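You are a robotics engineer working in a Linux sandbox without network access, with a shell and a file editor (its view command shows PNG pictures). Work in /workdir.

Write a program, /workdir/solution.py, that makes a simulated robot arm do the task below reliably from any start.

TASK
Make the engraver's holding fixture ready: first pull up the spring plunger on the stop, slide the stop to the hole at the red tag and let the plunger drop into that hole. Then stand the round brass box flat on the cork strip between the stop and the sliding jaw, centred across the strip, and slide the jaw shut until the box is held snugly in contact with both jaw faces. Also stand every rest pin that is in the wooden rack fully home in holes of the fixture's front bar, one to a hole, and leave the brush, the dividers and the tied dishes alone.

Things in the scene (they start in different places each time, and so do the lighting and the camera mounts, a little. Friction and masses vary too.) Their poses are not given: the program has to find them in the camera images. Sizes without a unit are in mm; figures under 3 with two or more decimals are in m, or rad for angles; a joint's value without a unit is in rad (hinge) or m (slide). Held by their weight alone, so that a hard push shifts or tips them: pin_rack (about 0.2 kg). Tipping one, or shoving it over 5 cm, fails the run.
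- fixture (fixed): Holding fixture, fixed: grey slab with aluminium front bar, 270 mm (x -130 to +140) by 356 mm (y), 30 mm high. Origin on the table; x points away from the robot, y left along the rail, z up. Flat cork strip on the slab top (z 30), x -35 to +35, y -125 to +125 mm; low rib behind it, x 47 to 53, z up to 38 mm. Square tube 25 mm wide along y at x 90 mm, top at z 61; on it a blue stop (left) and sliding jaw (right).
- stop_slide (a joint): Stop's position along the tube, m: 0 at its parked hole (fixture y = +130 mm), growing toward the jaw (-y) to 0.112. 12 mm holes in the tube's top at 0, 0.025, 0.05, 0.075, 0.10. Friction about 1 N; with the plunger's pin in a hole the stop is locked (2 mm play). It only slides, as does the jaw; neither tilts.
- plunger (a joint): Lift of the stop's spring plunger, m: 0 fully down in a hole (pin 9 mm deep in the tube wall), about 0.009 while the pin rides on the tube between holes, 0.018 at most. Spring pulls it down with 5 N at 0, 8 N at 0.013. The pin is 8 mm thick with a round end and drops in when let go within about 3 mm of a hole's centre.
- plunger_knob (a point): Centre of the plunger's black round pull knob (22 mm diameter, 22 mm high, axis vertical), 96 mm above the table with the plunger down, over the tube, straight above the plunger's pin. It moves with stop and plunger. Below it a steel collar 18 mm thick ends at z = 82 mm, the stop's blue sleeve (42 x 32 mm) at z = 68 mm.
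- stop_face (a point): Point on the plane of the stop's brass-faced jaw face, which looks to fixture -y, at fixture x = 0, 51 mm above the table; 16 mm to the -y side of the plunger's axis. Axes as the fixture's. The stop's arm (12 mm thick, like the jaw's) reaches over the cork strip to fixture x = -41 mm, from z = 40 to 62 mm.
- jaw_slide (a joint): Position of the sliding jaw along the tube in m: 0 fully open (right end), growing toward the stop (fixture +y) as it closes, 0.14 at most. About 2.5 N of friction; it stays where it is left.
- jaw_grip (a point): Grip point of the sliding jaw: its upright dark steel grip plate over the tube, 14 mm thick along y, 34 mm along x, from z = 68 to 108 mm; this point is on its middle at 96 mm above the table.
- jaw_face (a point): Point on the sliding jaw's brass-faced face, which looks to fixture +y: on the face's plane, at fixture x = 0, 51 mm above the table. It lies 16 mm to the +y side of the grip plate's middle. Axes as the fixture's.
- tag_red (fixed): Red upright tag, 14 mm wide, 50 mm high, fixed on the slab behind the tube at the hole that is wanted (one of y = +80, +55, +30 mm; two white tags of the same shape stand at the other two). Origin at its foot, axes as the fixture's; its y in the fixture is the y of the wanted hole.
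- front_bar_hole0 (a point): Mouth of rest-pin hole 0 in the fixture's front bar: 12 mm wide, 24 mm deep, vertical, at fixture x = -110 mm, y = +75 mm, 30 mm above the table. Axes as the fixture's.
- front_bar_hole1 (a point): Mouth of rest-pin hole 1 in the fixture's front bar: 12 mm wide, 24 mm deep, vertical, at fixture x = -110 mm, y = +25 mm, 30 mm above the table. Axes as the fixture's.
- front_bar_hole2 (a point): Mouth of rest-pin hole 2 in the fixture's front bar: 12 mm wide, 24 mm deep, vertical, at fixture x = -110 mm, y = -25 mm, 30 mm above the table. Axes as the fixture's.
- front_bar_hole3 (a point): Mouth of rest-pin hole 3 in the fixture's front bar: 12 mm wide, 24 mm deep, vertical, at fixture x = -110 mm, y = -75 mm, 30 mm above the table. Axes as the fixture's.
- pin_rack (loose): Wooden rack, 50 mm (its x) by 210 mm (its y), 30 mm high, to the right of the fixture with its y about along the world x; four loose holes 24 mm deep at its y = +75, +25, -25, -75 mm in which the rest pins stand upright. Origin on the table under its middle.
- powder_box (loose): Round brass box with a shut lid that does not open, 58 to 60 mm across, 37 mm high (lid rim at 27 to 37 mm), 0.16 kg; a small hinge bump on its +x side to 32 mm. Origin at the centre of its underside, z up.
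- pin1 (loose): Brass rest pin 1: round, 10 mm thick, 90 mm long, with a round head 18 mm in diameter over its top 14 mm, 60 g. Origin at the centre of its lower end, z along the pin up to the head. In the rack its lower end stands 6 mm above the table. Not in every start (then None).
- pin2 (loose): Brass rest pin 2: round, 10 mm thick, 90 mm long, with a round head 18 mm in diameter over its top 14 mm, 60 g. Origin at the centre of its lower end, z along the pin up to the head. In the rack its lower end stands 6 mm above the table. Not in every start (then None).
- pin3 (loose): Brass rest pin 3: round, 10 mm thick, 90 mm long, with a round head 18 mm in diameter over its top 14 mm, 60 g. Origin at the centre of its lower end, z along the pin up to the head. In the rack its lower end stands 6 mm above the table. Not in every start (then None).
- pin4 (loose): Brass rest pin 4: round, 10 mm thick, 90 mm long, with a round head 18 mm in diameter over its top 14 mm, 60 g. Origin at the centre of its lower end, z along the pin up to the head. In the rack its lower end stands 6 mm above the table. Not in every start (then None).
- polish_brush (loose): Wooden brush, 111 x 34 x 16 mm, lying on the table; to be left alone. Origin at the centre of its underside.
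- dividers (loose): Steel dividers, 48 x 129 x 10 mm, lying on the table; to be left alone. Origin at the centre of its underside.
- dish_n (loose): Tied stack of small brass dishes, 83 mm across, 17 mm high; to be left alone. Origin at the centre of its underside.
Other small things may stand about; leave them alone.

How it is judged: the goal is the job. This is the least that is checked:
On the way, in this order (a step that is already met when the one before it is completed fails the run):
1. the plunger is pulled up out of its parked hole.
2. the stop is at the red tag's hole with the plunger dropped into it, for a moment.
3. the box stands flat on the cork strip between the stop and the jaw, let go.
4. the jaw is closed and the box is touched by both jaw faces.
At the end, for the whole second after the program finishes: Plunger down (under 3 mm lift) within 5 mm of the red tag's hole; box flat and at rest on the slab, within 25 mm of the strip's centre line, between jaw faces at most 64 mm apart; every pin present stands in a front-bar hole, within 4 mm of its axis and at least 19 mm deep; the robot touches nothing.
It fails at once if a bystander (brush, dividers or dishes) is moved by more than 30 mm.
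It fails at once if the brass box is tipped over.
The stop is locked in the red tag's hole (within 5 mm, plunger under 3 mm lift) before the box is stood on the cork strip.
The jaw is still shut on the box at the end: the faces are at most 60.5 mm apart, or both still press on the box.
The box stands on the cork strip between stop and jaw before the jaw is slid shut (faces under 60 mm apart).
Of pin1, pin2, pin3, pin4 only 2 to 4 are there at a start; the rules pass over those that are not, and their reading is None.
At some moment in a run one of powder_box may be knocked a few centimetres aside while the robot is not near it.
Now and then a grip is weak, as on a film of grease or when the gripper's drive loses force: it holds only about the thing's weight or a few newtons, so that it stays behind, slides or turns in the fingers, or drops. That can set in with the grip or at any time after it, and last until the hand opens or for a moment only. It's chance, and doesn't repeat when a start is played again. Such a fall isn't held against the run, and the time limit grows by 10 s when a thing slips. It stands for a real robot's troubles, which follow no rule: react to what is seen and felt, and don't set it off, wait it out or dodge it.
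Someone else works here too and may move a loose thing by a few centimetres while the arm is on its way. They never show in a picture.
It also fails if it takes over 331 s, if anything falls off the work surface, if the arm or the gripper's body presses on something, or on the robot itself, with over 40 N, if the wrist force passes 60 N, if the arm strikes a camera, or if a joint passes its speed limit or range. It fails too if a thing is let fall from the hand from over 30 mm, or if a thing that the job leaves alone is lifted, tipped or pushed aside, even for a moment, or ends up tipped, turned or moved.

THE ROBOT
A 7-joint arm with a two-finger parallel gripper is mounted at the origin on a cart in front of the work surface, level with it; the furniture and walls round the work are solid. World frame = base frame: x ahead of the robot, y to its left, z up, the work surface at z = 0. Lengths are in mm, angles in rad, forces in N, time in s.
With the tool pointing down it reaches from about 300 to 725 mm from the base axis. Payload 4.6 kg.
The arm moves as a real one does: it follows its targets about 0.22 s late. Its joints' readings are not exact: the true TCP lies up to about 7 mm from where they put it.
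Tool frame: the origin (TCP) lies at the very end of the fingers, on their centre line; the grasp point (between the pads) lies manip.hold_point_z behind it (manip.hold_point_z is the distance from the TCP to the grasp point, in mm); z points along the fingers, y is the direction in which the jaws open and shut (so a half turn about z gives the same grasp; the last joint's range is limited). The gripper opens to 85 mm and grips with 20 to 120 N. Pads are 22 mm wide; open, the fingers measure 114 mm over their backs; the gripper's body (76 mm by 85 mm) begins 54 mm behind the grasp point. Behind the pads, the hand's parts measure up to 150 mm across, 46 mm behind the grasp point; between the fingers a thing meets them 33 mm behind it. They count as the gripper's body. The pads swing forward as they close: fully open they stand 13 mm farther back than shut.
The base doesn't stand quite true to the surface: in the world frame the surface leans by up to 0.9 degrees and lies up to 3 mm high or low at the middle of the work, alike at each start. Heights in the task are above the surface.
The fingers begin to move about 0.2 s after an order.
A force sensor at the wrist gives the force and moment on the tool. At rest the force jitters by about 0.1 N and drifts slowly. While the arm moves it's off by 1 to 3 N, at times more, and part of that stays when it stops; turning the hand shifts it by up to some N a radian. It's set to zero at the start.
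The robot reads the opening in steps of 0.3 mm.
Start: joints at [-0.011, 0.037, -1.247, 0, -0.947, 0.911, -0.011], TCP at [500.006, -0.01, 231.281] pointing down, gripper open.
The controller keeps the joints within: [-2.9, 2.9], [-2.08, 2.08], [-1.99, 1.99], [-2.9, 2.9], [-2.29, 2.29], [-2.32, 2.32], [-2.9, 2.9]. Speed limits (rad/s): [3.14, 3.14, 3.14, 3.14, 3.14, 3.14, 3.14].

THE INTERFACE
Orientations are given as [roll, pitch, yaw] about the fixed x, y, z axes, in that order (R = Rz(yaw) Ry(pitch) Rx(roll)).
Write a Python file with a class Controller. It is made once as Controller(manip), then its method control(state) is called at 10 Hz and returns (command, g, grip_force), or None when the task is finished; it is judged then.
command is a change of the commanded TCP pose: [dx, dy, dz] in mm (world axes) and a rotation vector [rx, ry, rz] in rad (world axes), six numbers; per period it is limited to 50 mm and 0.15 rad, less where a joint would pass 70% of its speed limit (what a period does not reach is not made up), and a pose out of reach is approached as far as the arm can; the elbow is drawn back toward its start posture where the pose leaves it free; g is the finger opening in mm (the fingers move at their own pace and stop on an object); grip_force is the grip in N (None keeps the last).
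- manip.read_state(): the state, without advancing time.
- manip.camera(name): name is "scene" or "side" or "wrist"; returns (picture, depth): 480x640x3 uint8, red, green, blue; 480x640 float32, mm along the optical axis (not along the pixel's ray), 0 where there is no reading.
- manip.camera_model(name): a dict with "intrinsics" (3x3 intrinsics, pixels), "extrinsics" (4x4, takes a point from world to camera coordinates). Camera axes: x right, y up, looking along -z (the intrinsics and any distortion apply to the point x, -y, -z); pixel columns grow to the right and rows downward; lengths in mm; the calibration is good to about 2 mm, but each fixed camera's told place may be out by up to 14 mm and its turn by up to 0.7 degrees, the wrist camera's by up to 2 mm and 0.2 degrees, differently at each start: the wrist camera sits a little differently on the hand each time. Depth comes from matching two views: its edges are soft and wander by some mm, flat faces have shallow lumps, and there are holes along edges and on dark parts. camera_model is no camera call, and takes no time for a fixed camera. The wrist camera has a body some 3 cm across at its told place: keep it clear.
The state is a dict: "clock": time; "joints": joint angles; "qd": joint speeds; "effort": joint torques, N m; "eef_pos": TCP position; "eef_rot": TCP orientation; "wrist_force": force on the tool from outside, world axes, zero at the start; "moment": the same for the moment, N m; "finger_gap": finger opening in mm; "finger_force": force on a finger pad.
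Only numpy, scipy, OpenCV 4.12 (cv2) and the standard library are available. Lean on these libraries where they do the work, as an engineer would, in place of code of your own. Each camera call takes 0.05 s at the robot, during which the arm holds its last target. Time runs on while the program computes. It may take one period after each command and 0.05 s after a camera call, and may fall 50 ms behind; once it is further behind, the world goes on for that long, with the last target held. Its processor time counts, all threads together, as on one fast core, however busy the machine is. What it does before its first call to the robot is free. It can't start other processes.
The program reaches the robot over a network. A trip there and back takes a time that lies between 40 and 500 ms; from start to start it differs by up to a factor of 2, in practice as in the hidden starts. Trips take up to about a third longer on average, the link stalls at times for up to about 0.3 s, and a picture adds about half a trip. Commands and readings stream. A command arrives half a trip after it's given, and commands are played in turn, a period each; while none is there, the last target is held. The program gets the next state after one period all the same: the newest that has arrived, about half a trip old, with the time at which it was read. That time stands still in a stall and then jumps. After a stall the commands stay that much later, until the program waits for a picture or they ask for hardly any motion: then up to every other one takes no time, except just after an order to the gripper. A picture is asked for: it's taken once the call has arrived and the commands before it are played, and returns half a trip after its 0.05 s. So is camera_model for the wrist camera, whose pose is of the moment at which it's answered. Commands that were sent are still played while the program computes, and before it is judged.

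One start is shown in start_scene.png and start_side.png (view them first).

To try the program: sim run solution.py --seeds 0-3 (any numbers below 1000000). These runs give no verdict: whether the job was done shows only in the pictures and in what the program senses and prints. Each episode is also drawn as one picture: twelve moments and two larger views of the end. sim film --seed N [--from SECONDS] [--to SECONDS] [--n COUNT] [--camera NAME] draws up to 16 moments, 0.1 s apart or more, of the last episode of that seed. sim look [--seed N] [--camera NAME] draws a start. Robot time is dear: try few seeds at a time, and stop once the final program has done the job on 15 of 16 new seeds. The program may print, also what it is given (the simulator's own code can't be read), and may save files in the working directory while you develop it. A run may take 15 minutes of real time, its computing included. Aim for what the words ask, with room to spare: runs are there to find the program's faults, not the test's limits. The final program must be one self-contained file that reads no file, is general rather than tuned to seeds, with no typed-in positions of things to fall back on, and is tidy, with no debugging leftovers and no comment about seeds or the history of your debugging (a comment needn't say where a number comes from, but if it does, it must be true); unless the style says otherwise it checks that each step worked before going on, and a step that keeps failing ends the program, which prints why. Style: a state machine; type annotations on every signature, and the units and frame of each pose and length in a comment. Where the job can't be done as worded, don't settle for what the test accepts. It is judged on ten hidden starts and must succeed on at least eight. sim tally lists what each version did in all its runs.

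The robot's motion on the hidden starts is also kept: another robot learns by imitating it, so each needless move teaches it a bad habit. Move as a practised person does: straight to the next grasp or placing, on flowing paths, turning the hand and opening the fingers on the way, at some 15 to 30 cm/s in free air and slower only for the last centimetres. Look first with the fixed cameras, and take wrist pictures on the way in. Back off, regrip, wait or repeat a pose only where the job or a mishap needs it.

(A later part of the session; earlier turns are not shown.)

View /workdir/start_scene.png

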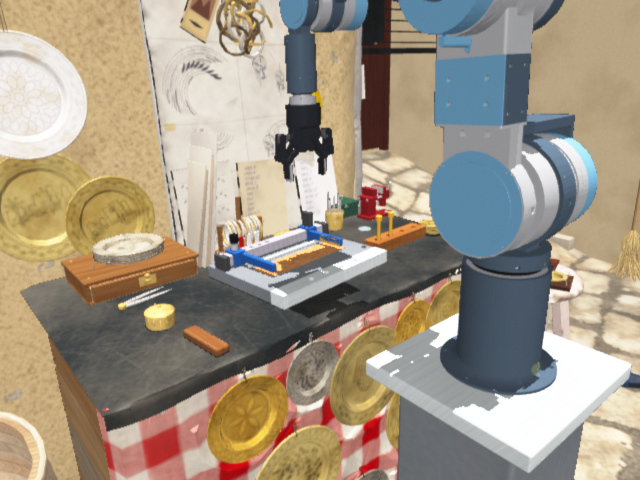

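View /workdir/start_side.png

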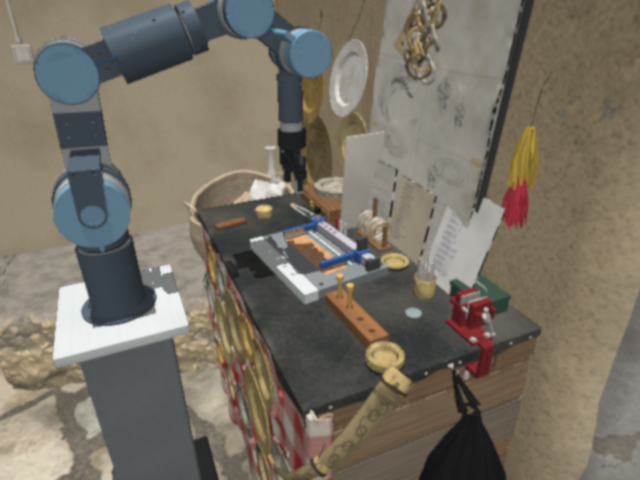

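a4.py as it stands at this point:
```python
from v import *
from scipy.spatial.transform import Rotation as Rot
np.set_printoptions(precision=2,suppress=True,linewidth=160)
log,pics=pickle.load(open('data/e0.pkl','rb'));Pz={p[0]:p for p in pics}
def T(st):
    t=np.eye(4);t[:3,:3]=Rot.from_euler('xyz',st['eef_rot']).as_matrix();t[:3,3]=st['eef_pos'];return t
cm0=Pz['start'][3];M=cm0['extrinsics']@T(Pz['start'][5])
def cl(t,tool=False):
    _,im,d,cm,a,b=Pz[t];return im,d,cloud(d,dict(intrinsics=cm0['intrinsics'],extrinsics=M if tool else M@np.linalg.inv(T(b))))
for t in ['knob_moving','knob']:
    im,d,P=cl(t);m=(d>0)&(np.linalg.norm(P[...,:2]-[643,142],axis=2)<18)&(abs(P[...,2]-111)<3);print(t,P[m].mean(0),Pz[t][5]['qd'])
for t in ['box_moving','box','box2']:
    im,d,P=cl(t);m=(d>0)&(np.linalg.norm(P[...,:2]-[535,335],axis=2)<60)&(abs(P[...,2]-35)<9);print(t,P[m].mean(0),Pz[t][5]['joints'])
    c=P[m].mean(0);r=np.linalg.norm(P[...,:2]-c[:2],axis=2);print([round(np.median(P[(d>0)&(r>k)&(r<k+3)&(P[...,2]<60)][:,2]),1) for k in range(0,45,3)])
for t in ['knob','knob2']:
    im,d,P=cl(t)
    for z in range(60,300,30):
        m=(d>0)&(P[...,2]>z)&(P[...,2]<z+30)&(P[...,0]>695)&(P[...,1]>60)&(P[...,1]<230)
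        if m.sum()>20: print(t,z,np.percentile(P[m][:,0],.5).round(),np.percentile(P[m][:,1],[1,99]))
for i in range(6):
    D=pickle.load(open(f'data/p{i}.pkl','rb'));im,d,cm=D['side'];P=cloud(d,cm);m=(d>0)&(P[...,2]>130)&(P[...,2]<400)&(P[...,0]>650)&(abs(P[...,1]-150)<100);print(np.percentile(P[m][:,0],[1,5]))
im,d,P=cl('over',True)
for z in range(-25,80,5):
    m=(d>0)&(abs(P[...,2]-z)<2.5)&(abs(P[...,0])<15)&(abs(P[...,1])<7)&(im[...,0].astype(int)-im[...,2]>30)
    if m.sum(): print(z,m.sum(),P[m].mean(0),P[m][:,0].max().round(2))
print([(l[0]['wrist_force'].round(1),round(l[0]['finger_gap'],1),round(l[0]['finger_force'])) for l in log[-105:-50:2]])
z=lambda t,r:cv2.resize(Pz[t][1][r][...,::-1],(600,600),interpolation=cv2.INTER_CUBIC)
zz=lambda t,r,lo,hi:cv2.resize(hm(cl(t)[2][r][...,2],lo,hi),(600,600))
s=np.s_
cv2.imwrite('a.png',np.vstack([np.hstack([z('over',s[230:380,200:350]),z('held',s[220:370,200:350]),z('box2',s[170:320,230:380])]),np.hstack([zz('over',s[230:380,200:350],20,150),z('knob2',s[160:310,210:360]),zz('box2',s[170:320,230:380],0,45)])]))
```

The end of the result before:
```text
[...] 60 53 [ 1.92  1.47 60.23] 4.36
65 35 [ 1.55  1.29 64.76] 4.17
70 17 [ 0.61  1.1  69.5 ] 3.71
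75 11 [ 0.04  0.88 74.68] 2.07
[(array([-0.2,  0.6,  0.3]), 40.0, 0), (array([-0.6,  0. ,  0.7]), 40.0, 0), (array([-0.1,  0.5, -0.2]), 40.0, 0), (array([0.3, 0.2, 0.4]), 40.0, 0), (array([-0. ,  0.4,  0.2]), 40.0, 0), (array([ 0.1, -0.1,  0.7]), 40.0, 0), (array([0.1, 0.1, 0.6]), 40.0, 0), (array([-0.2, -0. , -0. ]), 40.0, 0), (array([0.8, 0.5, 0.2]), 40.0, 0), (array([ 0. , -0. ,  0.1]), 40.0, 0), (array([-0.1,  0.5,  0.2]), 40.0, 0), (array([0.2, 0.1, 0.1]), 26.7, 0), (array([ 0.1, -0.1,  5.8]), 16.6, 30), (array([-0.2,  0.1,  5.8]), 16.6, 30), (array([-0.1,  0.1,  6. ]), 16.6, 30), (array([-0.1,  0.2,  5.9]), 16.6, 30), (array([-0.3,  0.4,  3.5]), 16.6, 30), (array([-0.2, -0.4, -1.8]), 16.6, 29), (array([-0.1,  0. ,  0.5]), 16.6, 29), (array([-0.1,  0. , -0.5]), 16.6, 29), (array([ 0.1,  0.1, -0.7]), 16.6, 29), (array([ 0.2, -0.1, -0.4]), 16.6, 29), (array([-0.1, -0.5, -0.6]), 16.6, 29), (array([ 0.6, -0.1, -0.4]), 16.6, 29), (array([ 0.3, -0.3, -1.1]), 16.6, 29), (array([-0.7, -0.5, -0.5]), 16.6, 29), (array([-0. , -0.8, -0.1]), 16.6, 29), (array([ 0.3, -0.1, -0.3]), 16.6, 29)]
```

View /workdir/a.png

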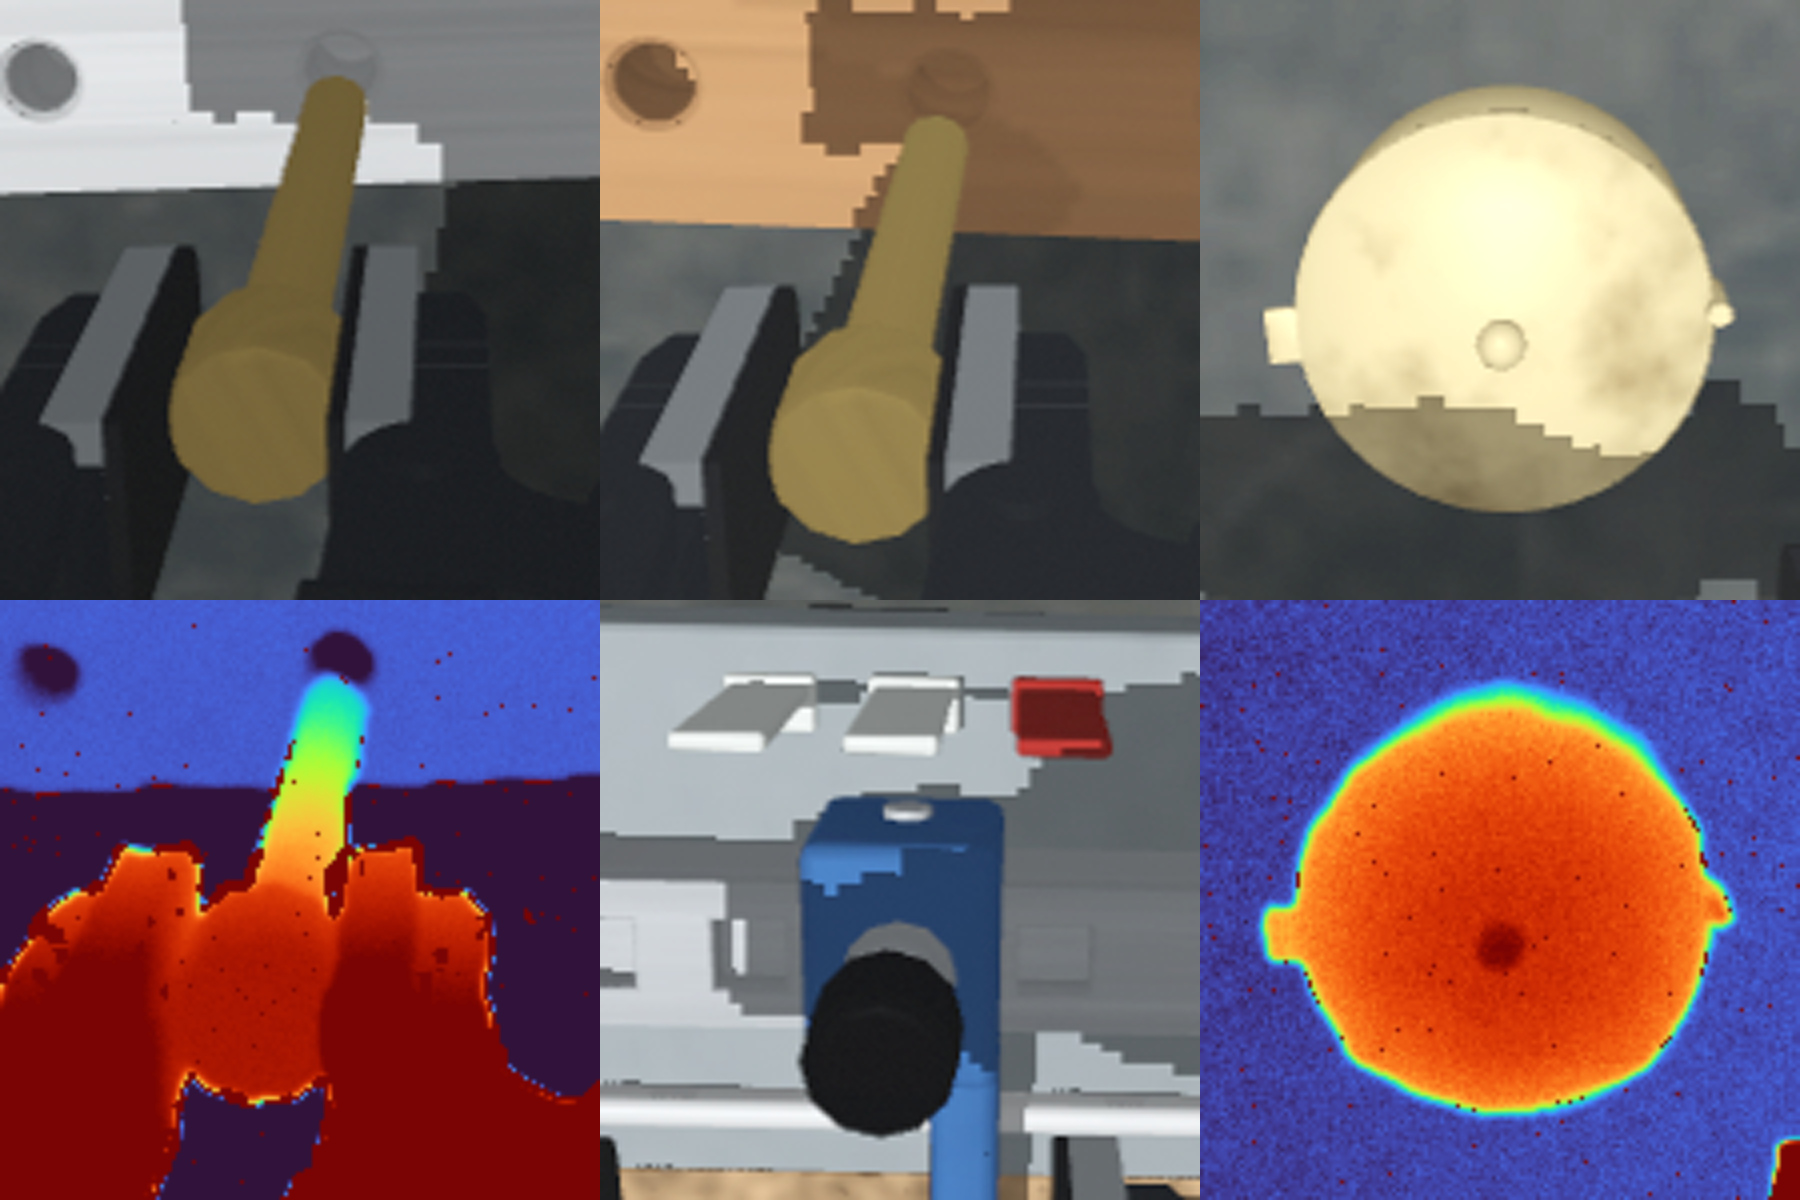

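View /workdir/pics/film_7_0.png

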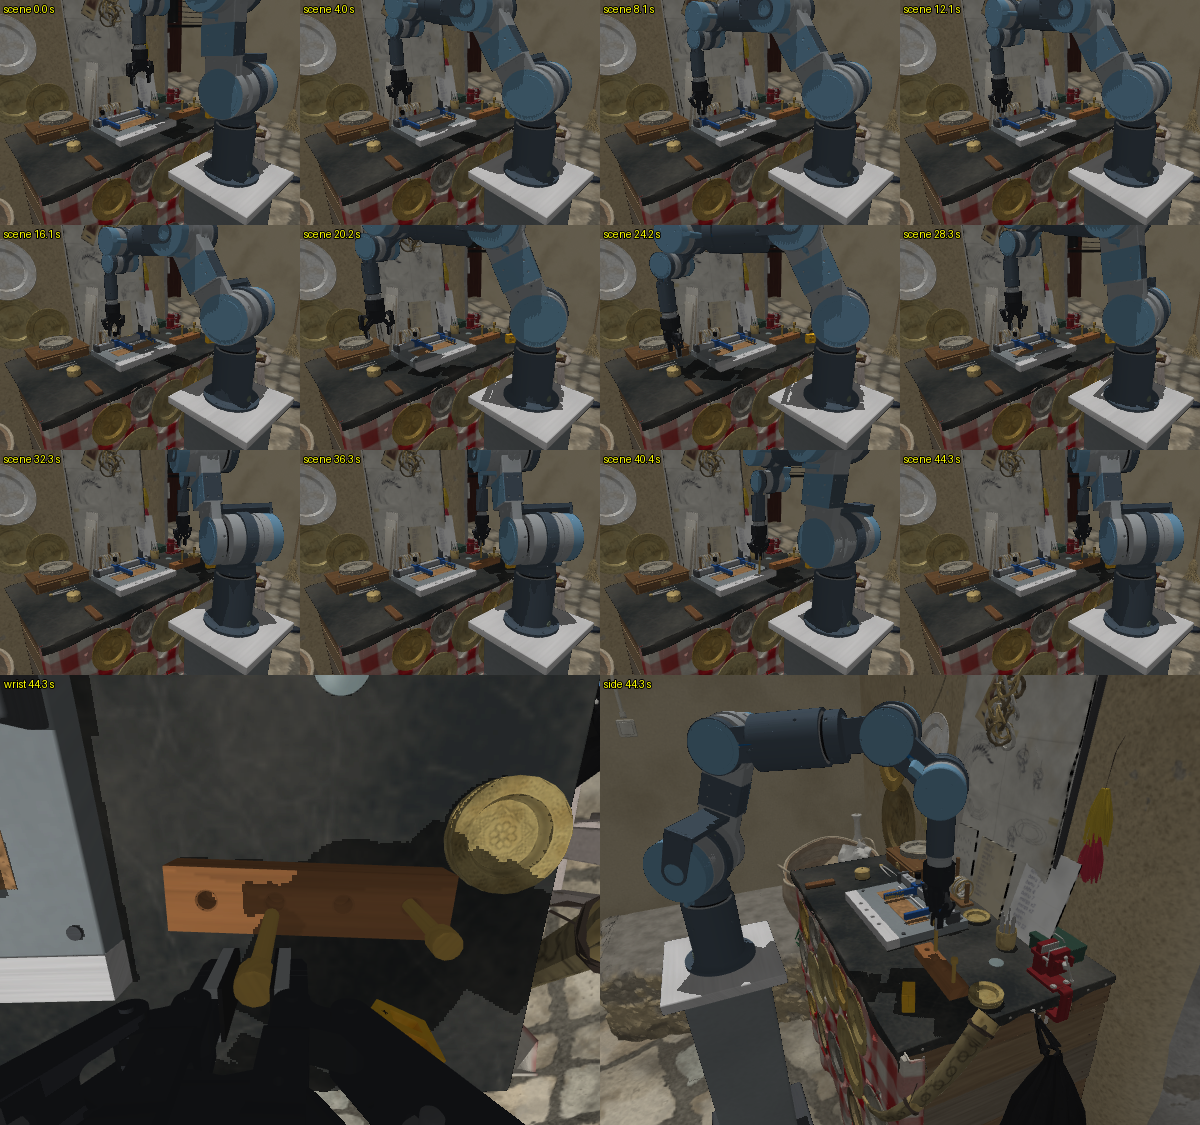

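```bash
cd /workdir; cat > a5.py <<'E'
exec(open('a4.py').read().split("for t in ['knob_moving'")[0])
im,d,P=cl('knob2');r=im.astype(int);m=(r[...,0]>1.8*r[...,1])&(r[...,0]>50)&(d>0)
a=np.radians(1.83);R=np.array([[np.cos(a),-np.sin(a)],[np.sin(a),np.cos(a)]])
k=P[(d>0)&(np.linalg.norm(P[...,:2]-[648,66],axis=2)<18)&(abs(P[...,2]-111)<3)].mean(0)
f=lambda p:np.c_[(p[:,:2]-k[:2])@R+[90,55],p[:,2]-k[2]+107]
print(np.percentile(f(P[m]),[2,25,50,75,98],axis=0))
b=(r[...,2]>1.5*r[...,0])&(d>0);q=f(P[b]);q=q[(q[:,0]<55)&(q[:,0]>20)&(q[:,2]>58)]
print(np.percentile(q[q[:,1]>0],[2,50,98],axis=0),np.percentile(q[q[:,1]<0],[2,50,98],axis=0))
q=f(P[d>0]);q=q[(q[:,1]<-100)&(q[:,1]>-160)&(q[:,2]>104)&(q[:,2]<112)&(abs(q[:,0]-90)<30)];print(np.percentile(q,[2,50,98],axis=0))
# kinematics
from scipy.optimize import least_squares
Q=np.array([l[0]['joints'] for l in log]);X=np.array([l[0]['eef_pos'] for l in log])
a2=Q[:,1];a3=a2-Q[:,2];a5=a3-Q[:,4];a6=a5+Q[:,5]
rad=np.hypot(X[:,0],X[:,1]);print(np.c_[np.sin(np.arctan2(X[:,1],X[:,0])-Q[:,0])*rad][::60].T, abs(Q[:,3]).max())
A=np.r_[np.c_[np.sin(a2),np.sin(a3),np.sin(a5),np.cos(a2),np.cos(a3),0*a2,0*a2+1],np.c_[np.cos(a2),np.cos(a3),np.cos(a5),-np.sin(a2),-np.sin(a3),0*a2+1,0*a2]]
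c,res,_,_=np.linalg.lstsq(A,np.r_[rad,X[:,2]],rcond=None);print(c,res)
outs=[]
for i in range(6):
    D=pickle.load(open(f'data/p{i}.pkl','rb'));outs.append(np.hstack([cv2.resize(D['scene'][0][200:380,20:460,::-1],None,fx=2,fy=2),cv2.resize(D['side'][0][190:370,150:500,::-1],None,fx=2,fy=2)]))
cv2.imwrite('a.png',np.vstack(outs))
E
python3 a5.py
```

View /workdir/a.png

```text
[[126.21  23.5   34.3 ]
 [129.29  27.16  47.41]
 [129.94  30.72  62.04]
 [130.54  34.26  76.56]
 [131.76  37.77  81.29]]
[[20.7  40.39 58.66]
 [37.57 45.19 61.21]
 [54.48 50.22 62.58]] [[  20.76 -110.77   58.43]
 [  39.26 -103.8    61.61]
 [  54.46  -99.42   63.13]]
[[  74.82 -120.91  104.37]
 [  90.65 -112.71  108.32]
 [ 105.21 -108.33  110.13]]
[[5.67 5.53 5.53 5.61 5.87 5.77 5.67]] 0.0005093442694089512
[277.44 396.14 139.01  -0.15  -0.64 -73.45   0.31] [52.39]
```

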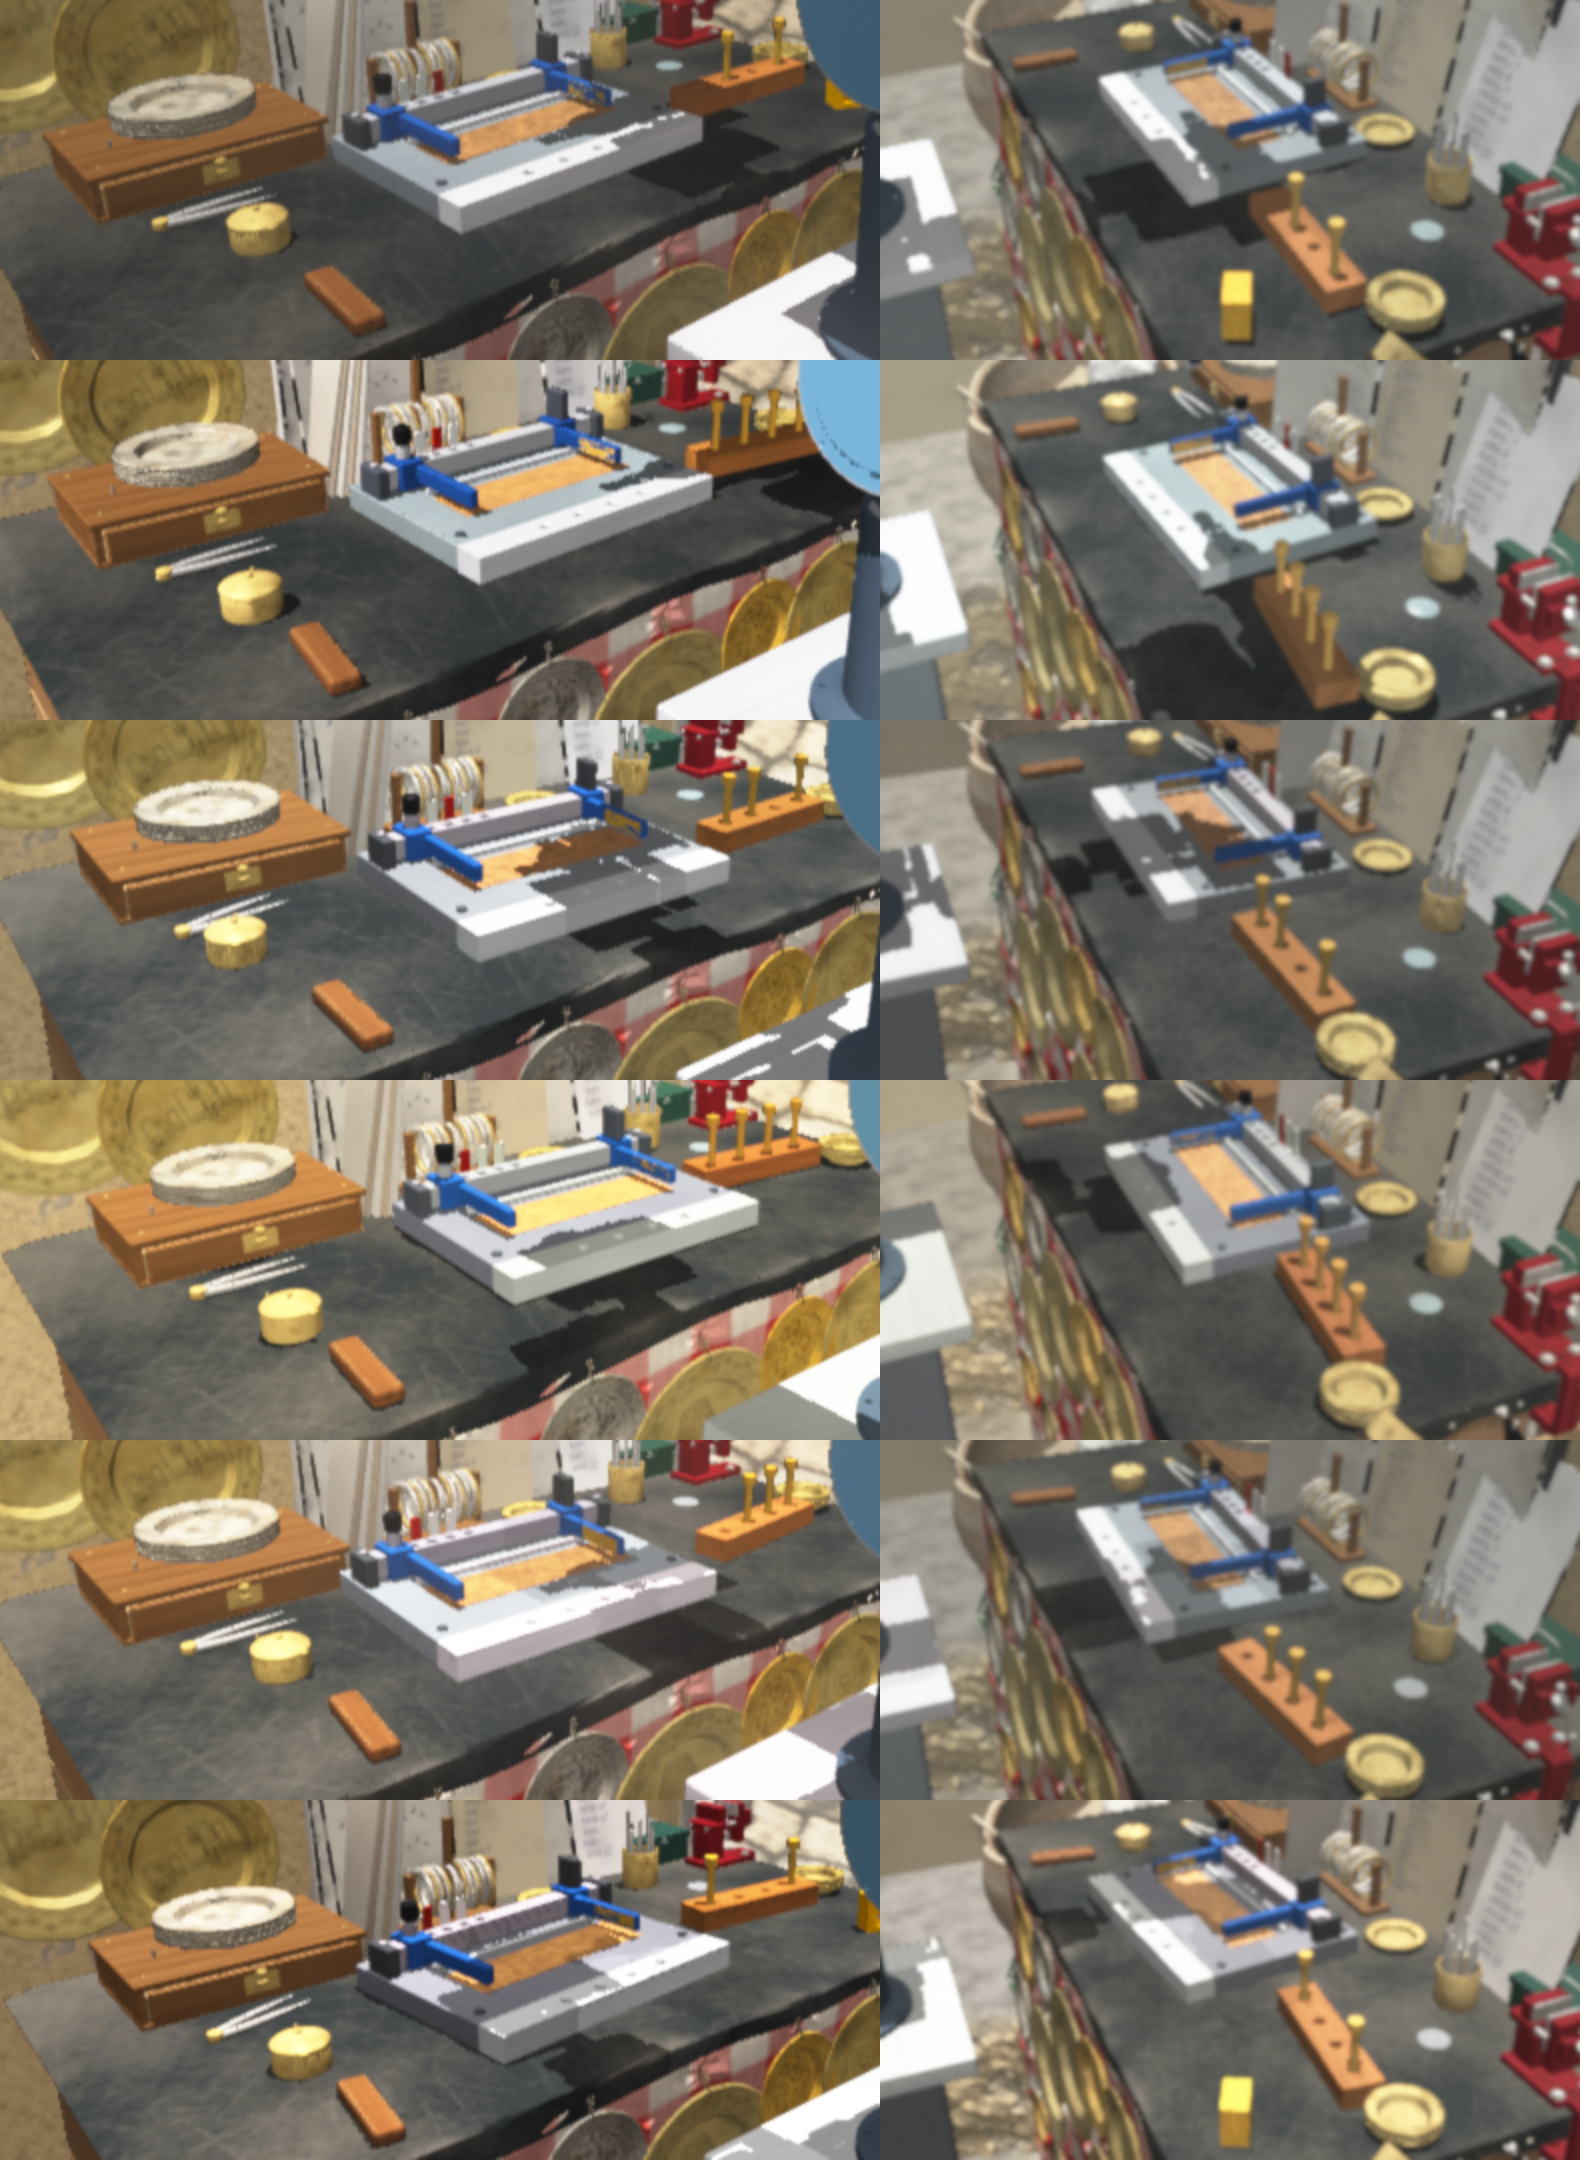

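```bash
cd /workdir; cat > solution.py <<'E'
"""Make the engraver's holding fixture ready: set the stop, clamp the box, stand the rest pins.

Units: lengths in mm, angles in rad, forces in N, times in s.
Frames: world = robot base as the joint readings put it; fixture = origin on the table, x away
from the robot, y along the rail; tool = origin at the TCP, z along the fingers, y across the jaws.
A Pose is a 4x4 matrix that takes points from its own frame to the frame named in its comment.

The joint readings misplace the hand by some mm, differently all over the table, so the fixture is
found anew in each wrist picture and every fine move is made from a picture taken close by.
"""
from __future__ import annotations

from collections import Counter
from dataclasses import dataclass
from enum import Enum, auto
from typing import Any, Callable, Generator, Iterator, Optional, Sequence

import cv2
import numpy as np
from scipy.ndimage import gaussian_filter1d, map_coordinates
from scipy.optimize import least_squares
from scipy.spatial.transform import Rotation

Array = np.ndarray
Pose = np.ndarray
Leg = tuple[Array, float]  # end point (world, mm) and top speed (mm/s) of one leg of a path
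Guard = Callable[[], bool]  # true when a move must be broken off

# The fixture: mm, fixture frame.
SLAB_TOP, SLAB_FRONT, SLAB_BACK, SLAB_HALF = 30.0, -130.0, 140.0, 178.0
CORK_HALF = 35.0  # along x
RAIL_X, PARKED_Y = 90.0, 130.0
TAG_X, TAG_YS = 130.0, (80.0, 55.0, 30.0)
KNOB_TOP, KNOB_RADIUS = 107.0, 11.0  # plunger down
GRIP_HEIGHT = 96.0  # of the knob's centre and of the jaw's grip point
FACE_OFFSET = 16.0  # along y, from the knob or the grip plate to its jaw face
ARM_TOP, ARM_HALF = 62.0, 6.0  # height and half thickness of the blue arms
JAW_OPEN_Y = -95.0  # a place of the jaw's face that leaves room to work
HOLE_X, HOLE_YS, HOLE_DEPTH = -110.0, (75.0, 25.0, -25.0, -75.0), 24.0

# The loose things: mm, their own frames.
BOX_RADIUS, BOX_TOP = 29.5, 36.0  # BOX_TOP: crown of the domed lid
PIN_LENGTH, PIN_RADIUS, HEAD_LENGTH, HEAD_RADIUS = 90.0, 5.0, 14.0, 9.0
PIN_TOP = 96.0  # of a pin standing in the rack or the bar, above the table

# The hand: mm, tool frame.
PAD_HALF, FINGER_THICKNESS, FULL_GAP = 11.0, 14.5, 85.0

PERIOD = 0.1  # s
FREE_SPEED, NEAR_SPEED = 260.0, 110.0  # mm/s
ACCELERATION = 750.0  # mm/s^2
TURN_LENGTH = 200.0  # mm of path that a turn of 1 rad counts for
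PICTURE_AGE = 0.055  # s by which a picture is older than the state read just after it
RAIL_LEAN = np.radians(25.0)  # toward the robot: keeps the camera off the things behind the rail
MAX_TRIES = 6  # of one step on one thing

UP = np.array([0.0, 0.0, 1.0])
POINT_DOWN = np.diag([1.0, -1.0, -1.0])  # tool orientation with the fingers down, at yaw 0


class StepFailed(Exception):
    """The job cannot go on; the message says why."""


# ------------------------------------------------------------------------------------- geometry

def vec(x: float, y: float, z: float) -> Array:
    return np.array([x, y, z], float)


def unit(v: Array) -> Array:
    return v / max(float(np.linalg.norm(v)), 1e-12)


def make_pose(rot: Array, pos: Array) -> Pose:
    pose = np.eye(4)
    pose[:3, :3], pose[:3, 3] = rot, pos
    return pose


def apply(pose: Pose, points: Array) -> Array:
    """Take points (..., 3; mm) from the pose's own frame to its parent frame."""
    return points @ pose[:3, :3].T + pose[:3, 3]


def unapply(pose: Pose, points: Array) -> Array:
    """Take points (..., 3; mm) from the pose's parent frame to its own frame."""
    return (points - pose[:3, 3]) @ pose[:3, :3]


def turn(rotvec: Array) -> Array:
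    return Rotation.from_rotvec(rotvec).as_matrix()


def swing(a: Array, b: Array) -> Array:
    """Rotation vector (rad) of the shortest turn from unit vector a to unit vector b."""
    axis = np.cross(a, b)
    return unit(axis) * np.arctan2(np.linalg.norm(axis), a @ b)


def split_turn(rot: Array) -> Array:
    """Tool orientation as (tilt about x, tilt about y, yaw), rad; the inverse of join_turn."""
    tilt = swing(-UP, rot[:, 2])
    level = turn(-tilt) @ rot
    return vec(tilt[0], tilt[1], np.arctan2(level[1, 0], level[0, 0]))


def join_turn(angles: Array) -> Array:
    return turn(vec(angles[0], angles[1], 0.0)) @ turn(angles[2] * UP) @ POINT_DOWN


def tool_pose(state: dict[str, Any]) -> Pose:
    """Pose of the tool in the world frame (mm) from a robot state."""
    return make_pose(Rotation.from_euler("xyz", state["eef_rot"]).as_matrix(), state["eef_pos"])


def level_frame(points: Array, bands: Sequence[float]) -> Pose:
    """Frame whose xy plane fits the bulk of near-level points (n, 3; mm), in the points' frame.

    bands: narrowing half widths (mm) within which points count.
    """
    design = np.c_[points[:, :2], np.ones(len(points))]
    plane = vec(0.0, 0.0, np.median(points[:, 2]))
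    for band in bands:
        near = np.abs(design @ plane - points[:, 2]) < band
        plane = np.linalg.lstsq(design[near], points[near, 2], rcond=None)[0]
    return make_pose(turn(swing(UP, unit(vec(-plane[0], -plane[1], 1.0)))), plane[2] * UP)


def fit_circle(xy: Array, radius: float) -> tuple[Array, float]:
    """Centre (mm) of a disc of known radius covered by points (n, 2; mm), and the misfit (mm)."""
    centre = (np.percentile(xy, 1, axis=0) + np.percentile(xy, 99, axis=0)) / 2
    rim = xy[np.argmax((xy - centre) @ ring(48).T, axis=0)]
    fit = least_squares(lambda c: np.linalg.norm(rim - c, axis=1) - radius, centre, loss="cauchy")
    return fit.x, float(np.percentile(np.abs(fit.fun), 70))


def ring(count: int) -> Array:
    """Unit vectors (count, 2) spread evenly round a circle."""
    angle = np.arange(count) * 2 * np.pi / count
    return np.c_[np.cos(angle), np.sin(angle)]


# ------------------------------------------------------------------------------------- pictures

class View:
    """One picture with the world point (mm) of each pixel."""

    def __init__(self, rgb: Array, depth: Array, intrinsics: Array, camera: Pose,
                 tool: Optional[Pose] = None) -> None:
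        """camera, tool: poses in the world frame (mm); tool only for the wrist camera."""
        self.rgb, self.intrinsics, self.camera, self.tool = rgb, intrinsics, camera, tool
        rows, cols = np.indices(depth.shape, dtype=np.float32)
        (fx, _, cx), (_, fy, cy) = intrinsics[:2].tolist()
        local = cv2.merge([(cols - cx) / fx * depth, (cy - rows) / fy * depth, -depth])
        self.points = cv2.transform(local, camera[:3])
        self.measured = depth > 0
        self.valid = self.measured.copy()  # measured, and no part of the hand
        if tool is not None:
            x, y, z = cv2.split(self.in_frame(tool))
            hand = self.measured & (z < 2) & (np.abs(x) < 45) & (np.abs(y) < 80)
            self.valid &= cv2.dilate(hand.astype(np.uint8), np.ones((9, 9))) == 0
        red, green, blue = cv2.split(rgb.astype(np.float32))
        self.grey = (red + green + blue) / 3
        self.warmth = (red + green) / 2 - blue
        self.brass = (green - blue > 0.12 * green + 4) & (np.abs(red - green) < 0.6 * (green - blue))
        self.blue = (blue > 1.3 * red + 5) & (blue > 1.1 * green)
        self.red = red > 1.7 * np.maximum(green, blue) + 5

    def in_frame(self, pose: Pose) -> Array:
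        """Each pixel's point (mm) in the frame with the given world pose."""
        return cv2.transform(self.points, np.linalg.inv(pose)[:3])

    def sample(self, image: Array, points: Array, order: int = 1) -> Array:
        """The image's values where world points (..., 3; mm) appear; nan outside the picture."""
        x, y, z = np.moveaxis(unapply(self.camera, points), -1, 0)
        (fx, _, cx), (_, fy, cy) = self.intrinsics[:2]
        ahead = np.maximum(-z, 1.0)
        where = [cy - fy * y / ahead, cx + fx * x / ahead]
        return map_coordinates(image, where, output=np.float32, order=order, cval=np.nan)


def blobs(mask: Array, least: int) -> Iterator[Array]:
    """Masks of the connected patches of at least `least` pixels, the largest first."""
    _, labels, stats, _ = cv2.connectedComponentsWithStats(mask.astype(np.uint8))
    for label in 1 + np.argsort(-stats[1:, cv2.CC_STAT_AREA]):
        if stats[label, cv2.CC_STAT_AREA] >= least:
            yield labels == label


def filled(mask: Array) -> Array:
    """The mask with its holes (highlights, missing depth) filled."""
    image = mask.astype(np.uint8)
    outlines, _ = cv2.findContours(image, cv2.RETR_EXTERNAL, cv2.CHAIN_APPROX_SIMPLE)
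    return cv2.drawContours(image, outlines, -1, 1, cv2.FILLED) > 0


def mount_error(view: View, gap: float) -> Array:
    """How far (tool frame, mm) the wrist camera misplaces the open pads, `gap` mm apart."""
    x, y, z = view.in_frame(view.tool)[view.measured].T
    along = (z > -42) & (z < -20)
    error = np.zeros(3)
    for _ in range(2):
        across = np.abs(y - error[1]) - gap / 2
        inner = along & (np.abs(across) < 4) & (np.abs(x - error[0]) < 6)
        flank = along & (np.abs(across - 4.5) < 2) & (np.abs(x - error[0] - PAD_HALF) < 4)
        if min(inner.sum(), flank.sum()) < 50:
            raise StepFailed("the wrist camera does not show the finger pads")
        error[0] = np.median(x[flank]) - PAD_HALF
        error[1] = np.median(y[inner] - np.sign(y[inner]) * gap / 2)
    return error


# ---------------------------------------------------------------------------- seeing the fixture

def find_fixture(view: View) -> Pose:
    """Rough pose of the fixture in the world frame (mm), from a wrist picture of all its slab."""
    z = view.points[..., 2]
    band = view.valid & (np.abs(z - SLAB_TOP) < 14)
    if band.sum() < 5000:
        raise StepFailed("the fixture is not under the wrist camera")
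    top = level_frame(view.points[band][::9], (6, 3, 2))
    points = view.in_frame(top)
    flat = (view.valid & (np.abs(points[..., 2]) < 3)).astype(np.uint8)
    for slab in blobs(cv2.morphologyEx(flat, cv2.MORPH_OPEN, np.ones((5, 5))), 5000):
        yaw = (np.radians(cv2.minAreaRect(points[slab][:, :2])[2]) + np.pi / 4) % (np.pi / 2)
        rot = turn((yaw - np.pi / 4) * UP)
        x, y, _ = (points[slab] @ rot).T
        rows = x < x.min() + 60
        left, right = np.percentile(y[rows], [99.8, 0.2])
        if abs(left - right - 2 * SLAB_HALF) < 20:
            origin = vec(np.percentile(x, 0.1) - SLAB_FRONT, (left + right) / 2, -SLAB_TOP)
            return top @ make_pose(rot, rot @ origin)
    raise StepFailed("no slab of the fixture's size is under the wrist camera")


def edge_offsets(view: View, fixture: Pose, height: Array, edge: Array, outward: Array,
                 cork: bool, reach: float) -> Array:
    """How far (mm) along `outward` the picture shows edge points (n, 3; fixture frame) to lie.

    The edge is the cork's border or the slab's outline; height holds each pixel's height above
    the slab (mm). The result is nan where the edge is not seen within `reach` mm.
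    """
    steps = np.arange(-reach - 2, reach + 2.01, 0.25)
    lines = apply(fixture, edge[:, None] + steps[:, None] * outward)
    fall = -np.gradient(view.sample(view.warmth if cork else view.grey, lines), axis=1)
    inside = view.sample(height, lines - fixture[:3, :3] @ outward * 3.5, order=0)
    outside = view.sample(height, lines + fixture[:3, :3] @ outward * 3.5, order=0)
    plausible = (np.abs(inside) < 3.5) & (np.abs(outside) < 3.5 if cork else outside < -8)
    fall = np.clip(np.nan_to_num(fall), 0, None)
    peak = steps[np.argmax(fall * plausible, axis=1)]
    weight = fall * (np.abs(steps - peak[:, None]) < 1.6)
    seen = plausible.any(axis=1) & (weight.sum(axis=1) > 14) & (np.abs(peak) <= reach)
    return np.where(seen, weight @ steps / np.maximum(weight.sum(axis=1), 1e-6), np.nan)


def refine_fixture(view: View, fixture: Pose) -> Pose:
    """Pose of the fixture in the world frame (mm) that fits the slab's top and its edges."""
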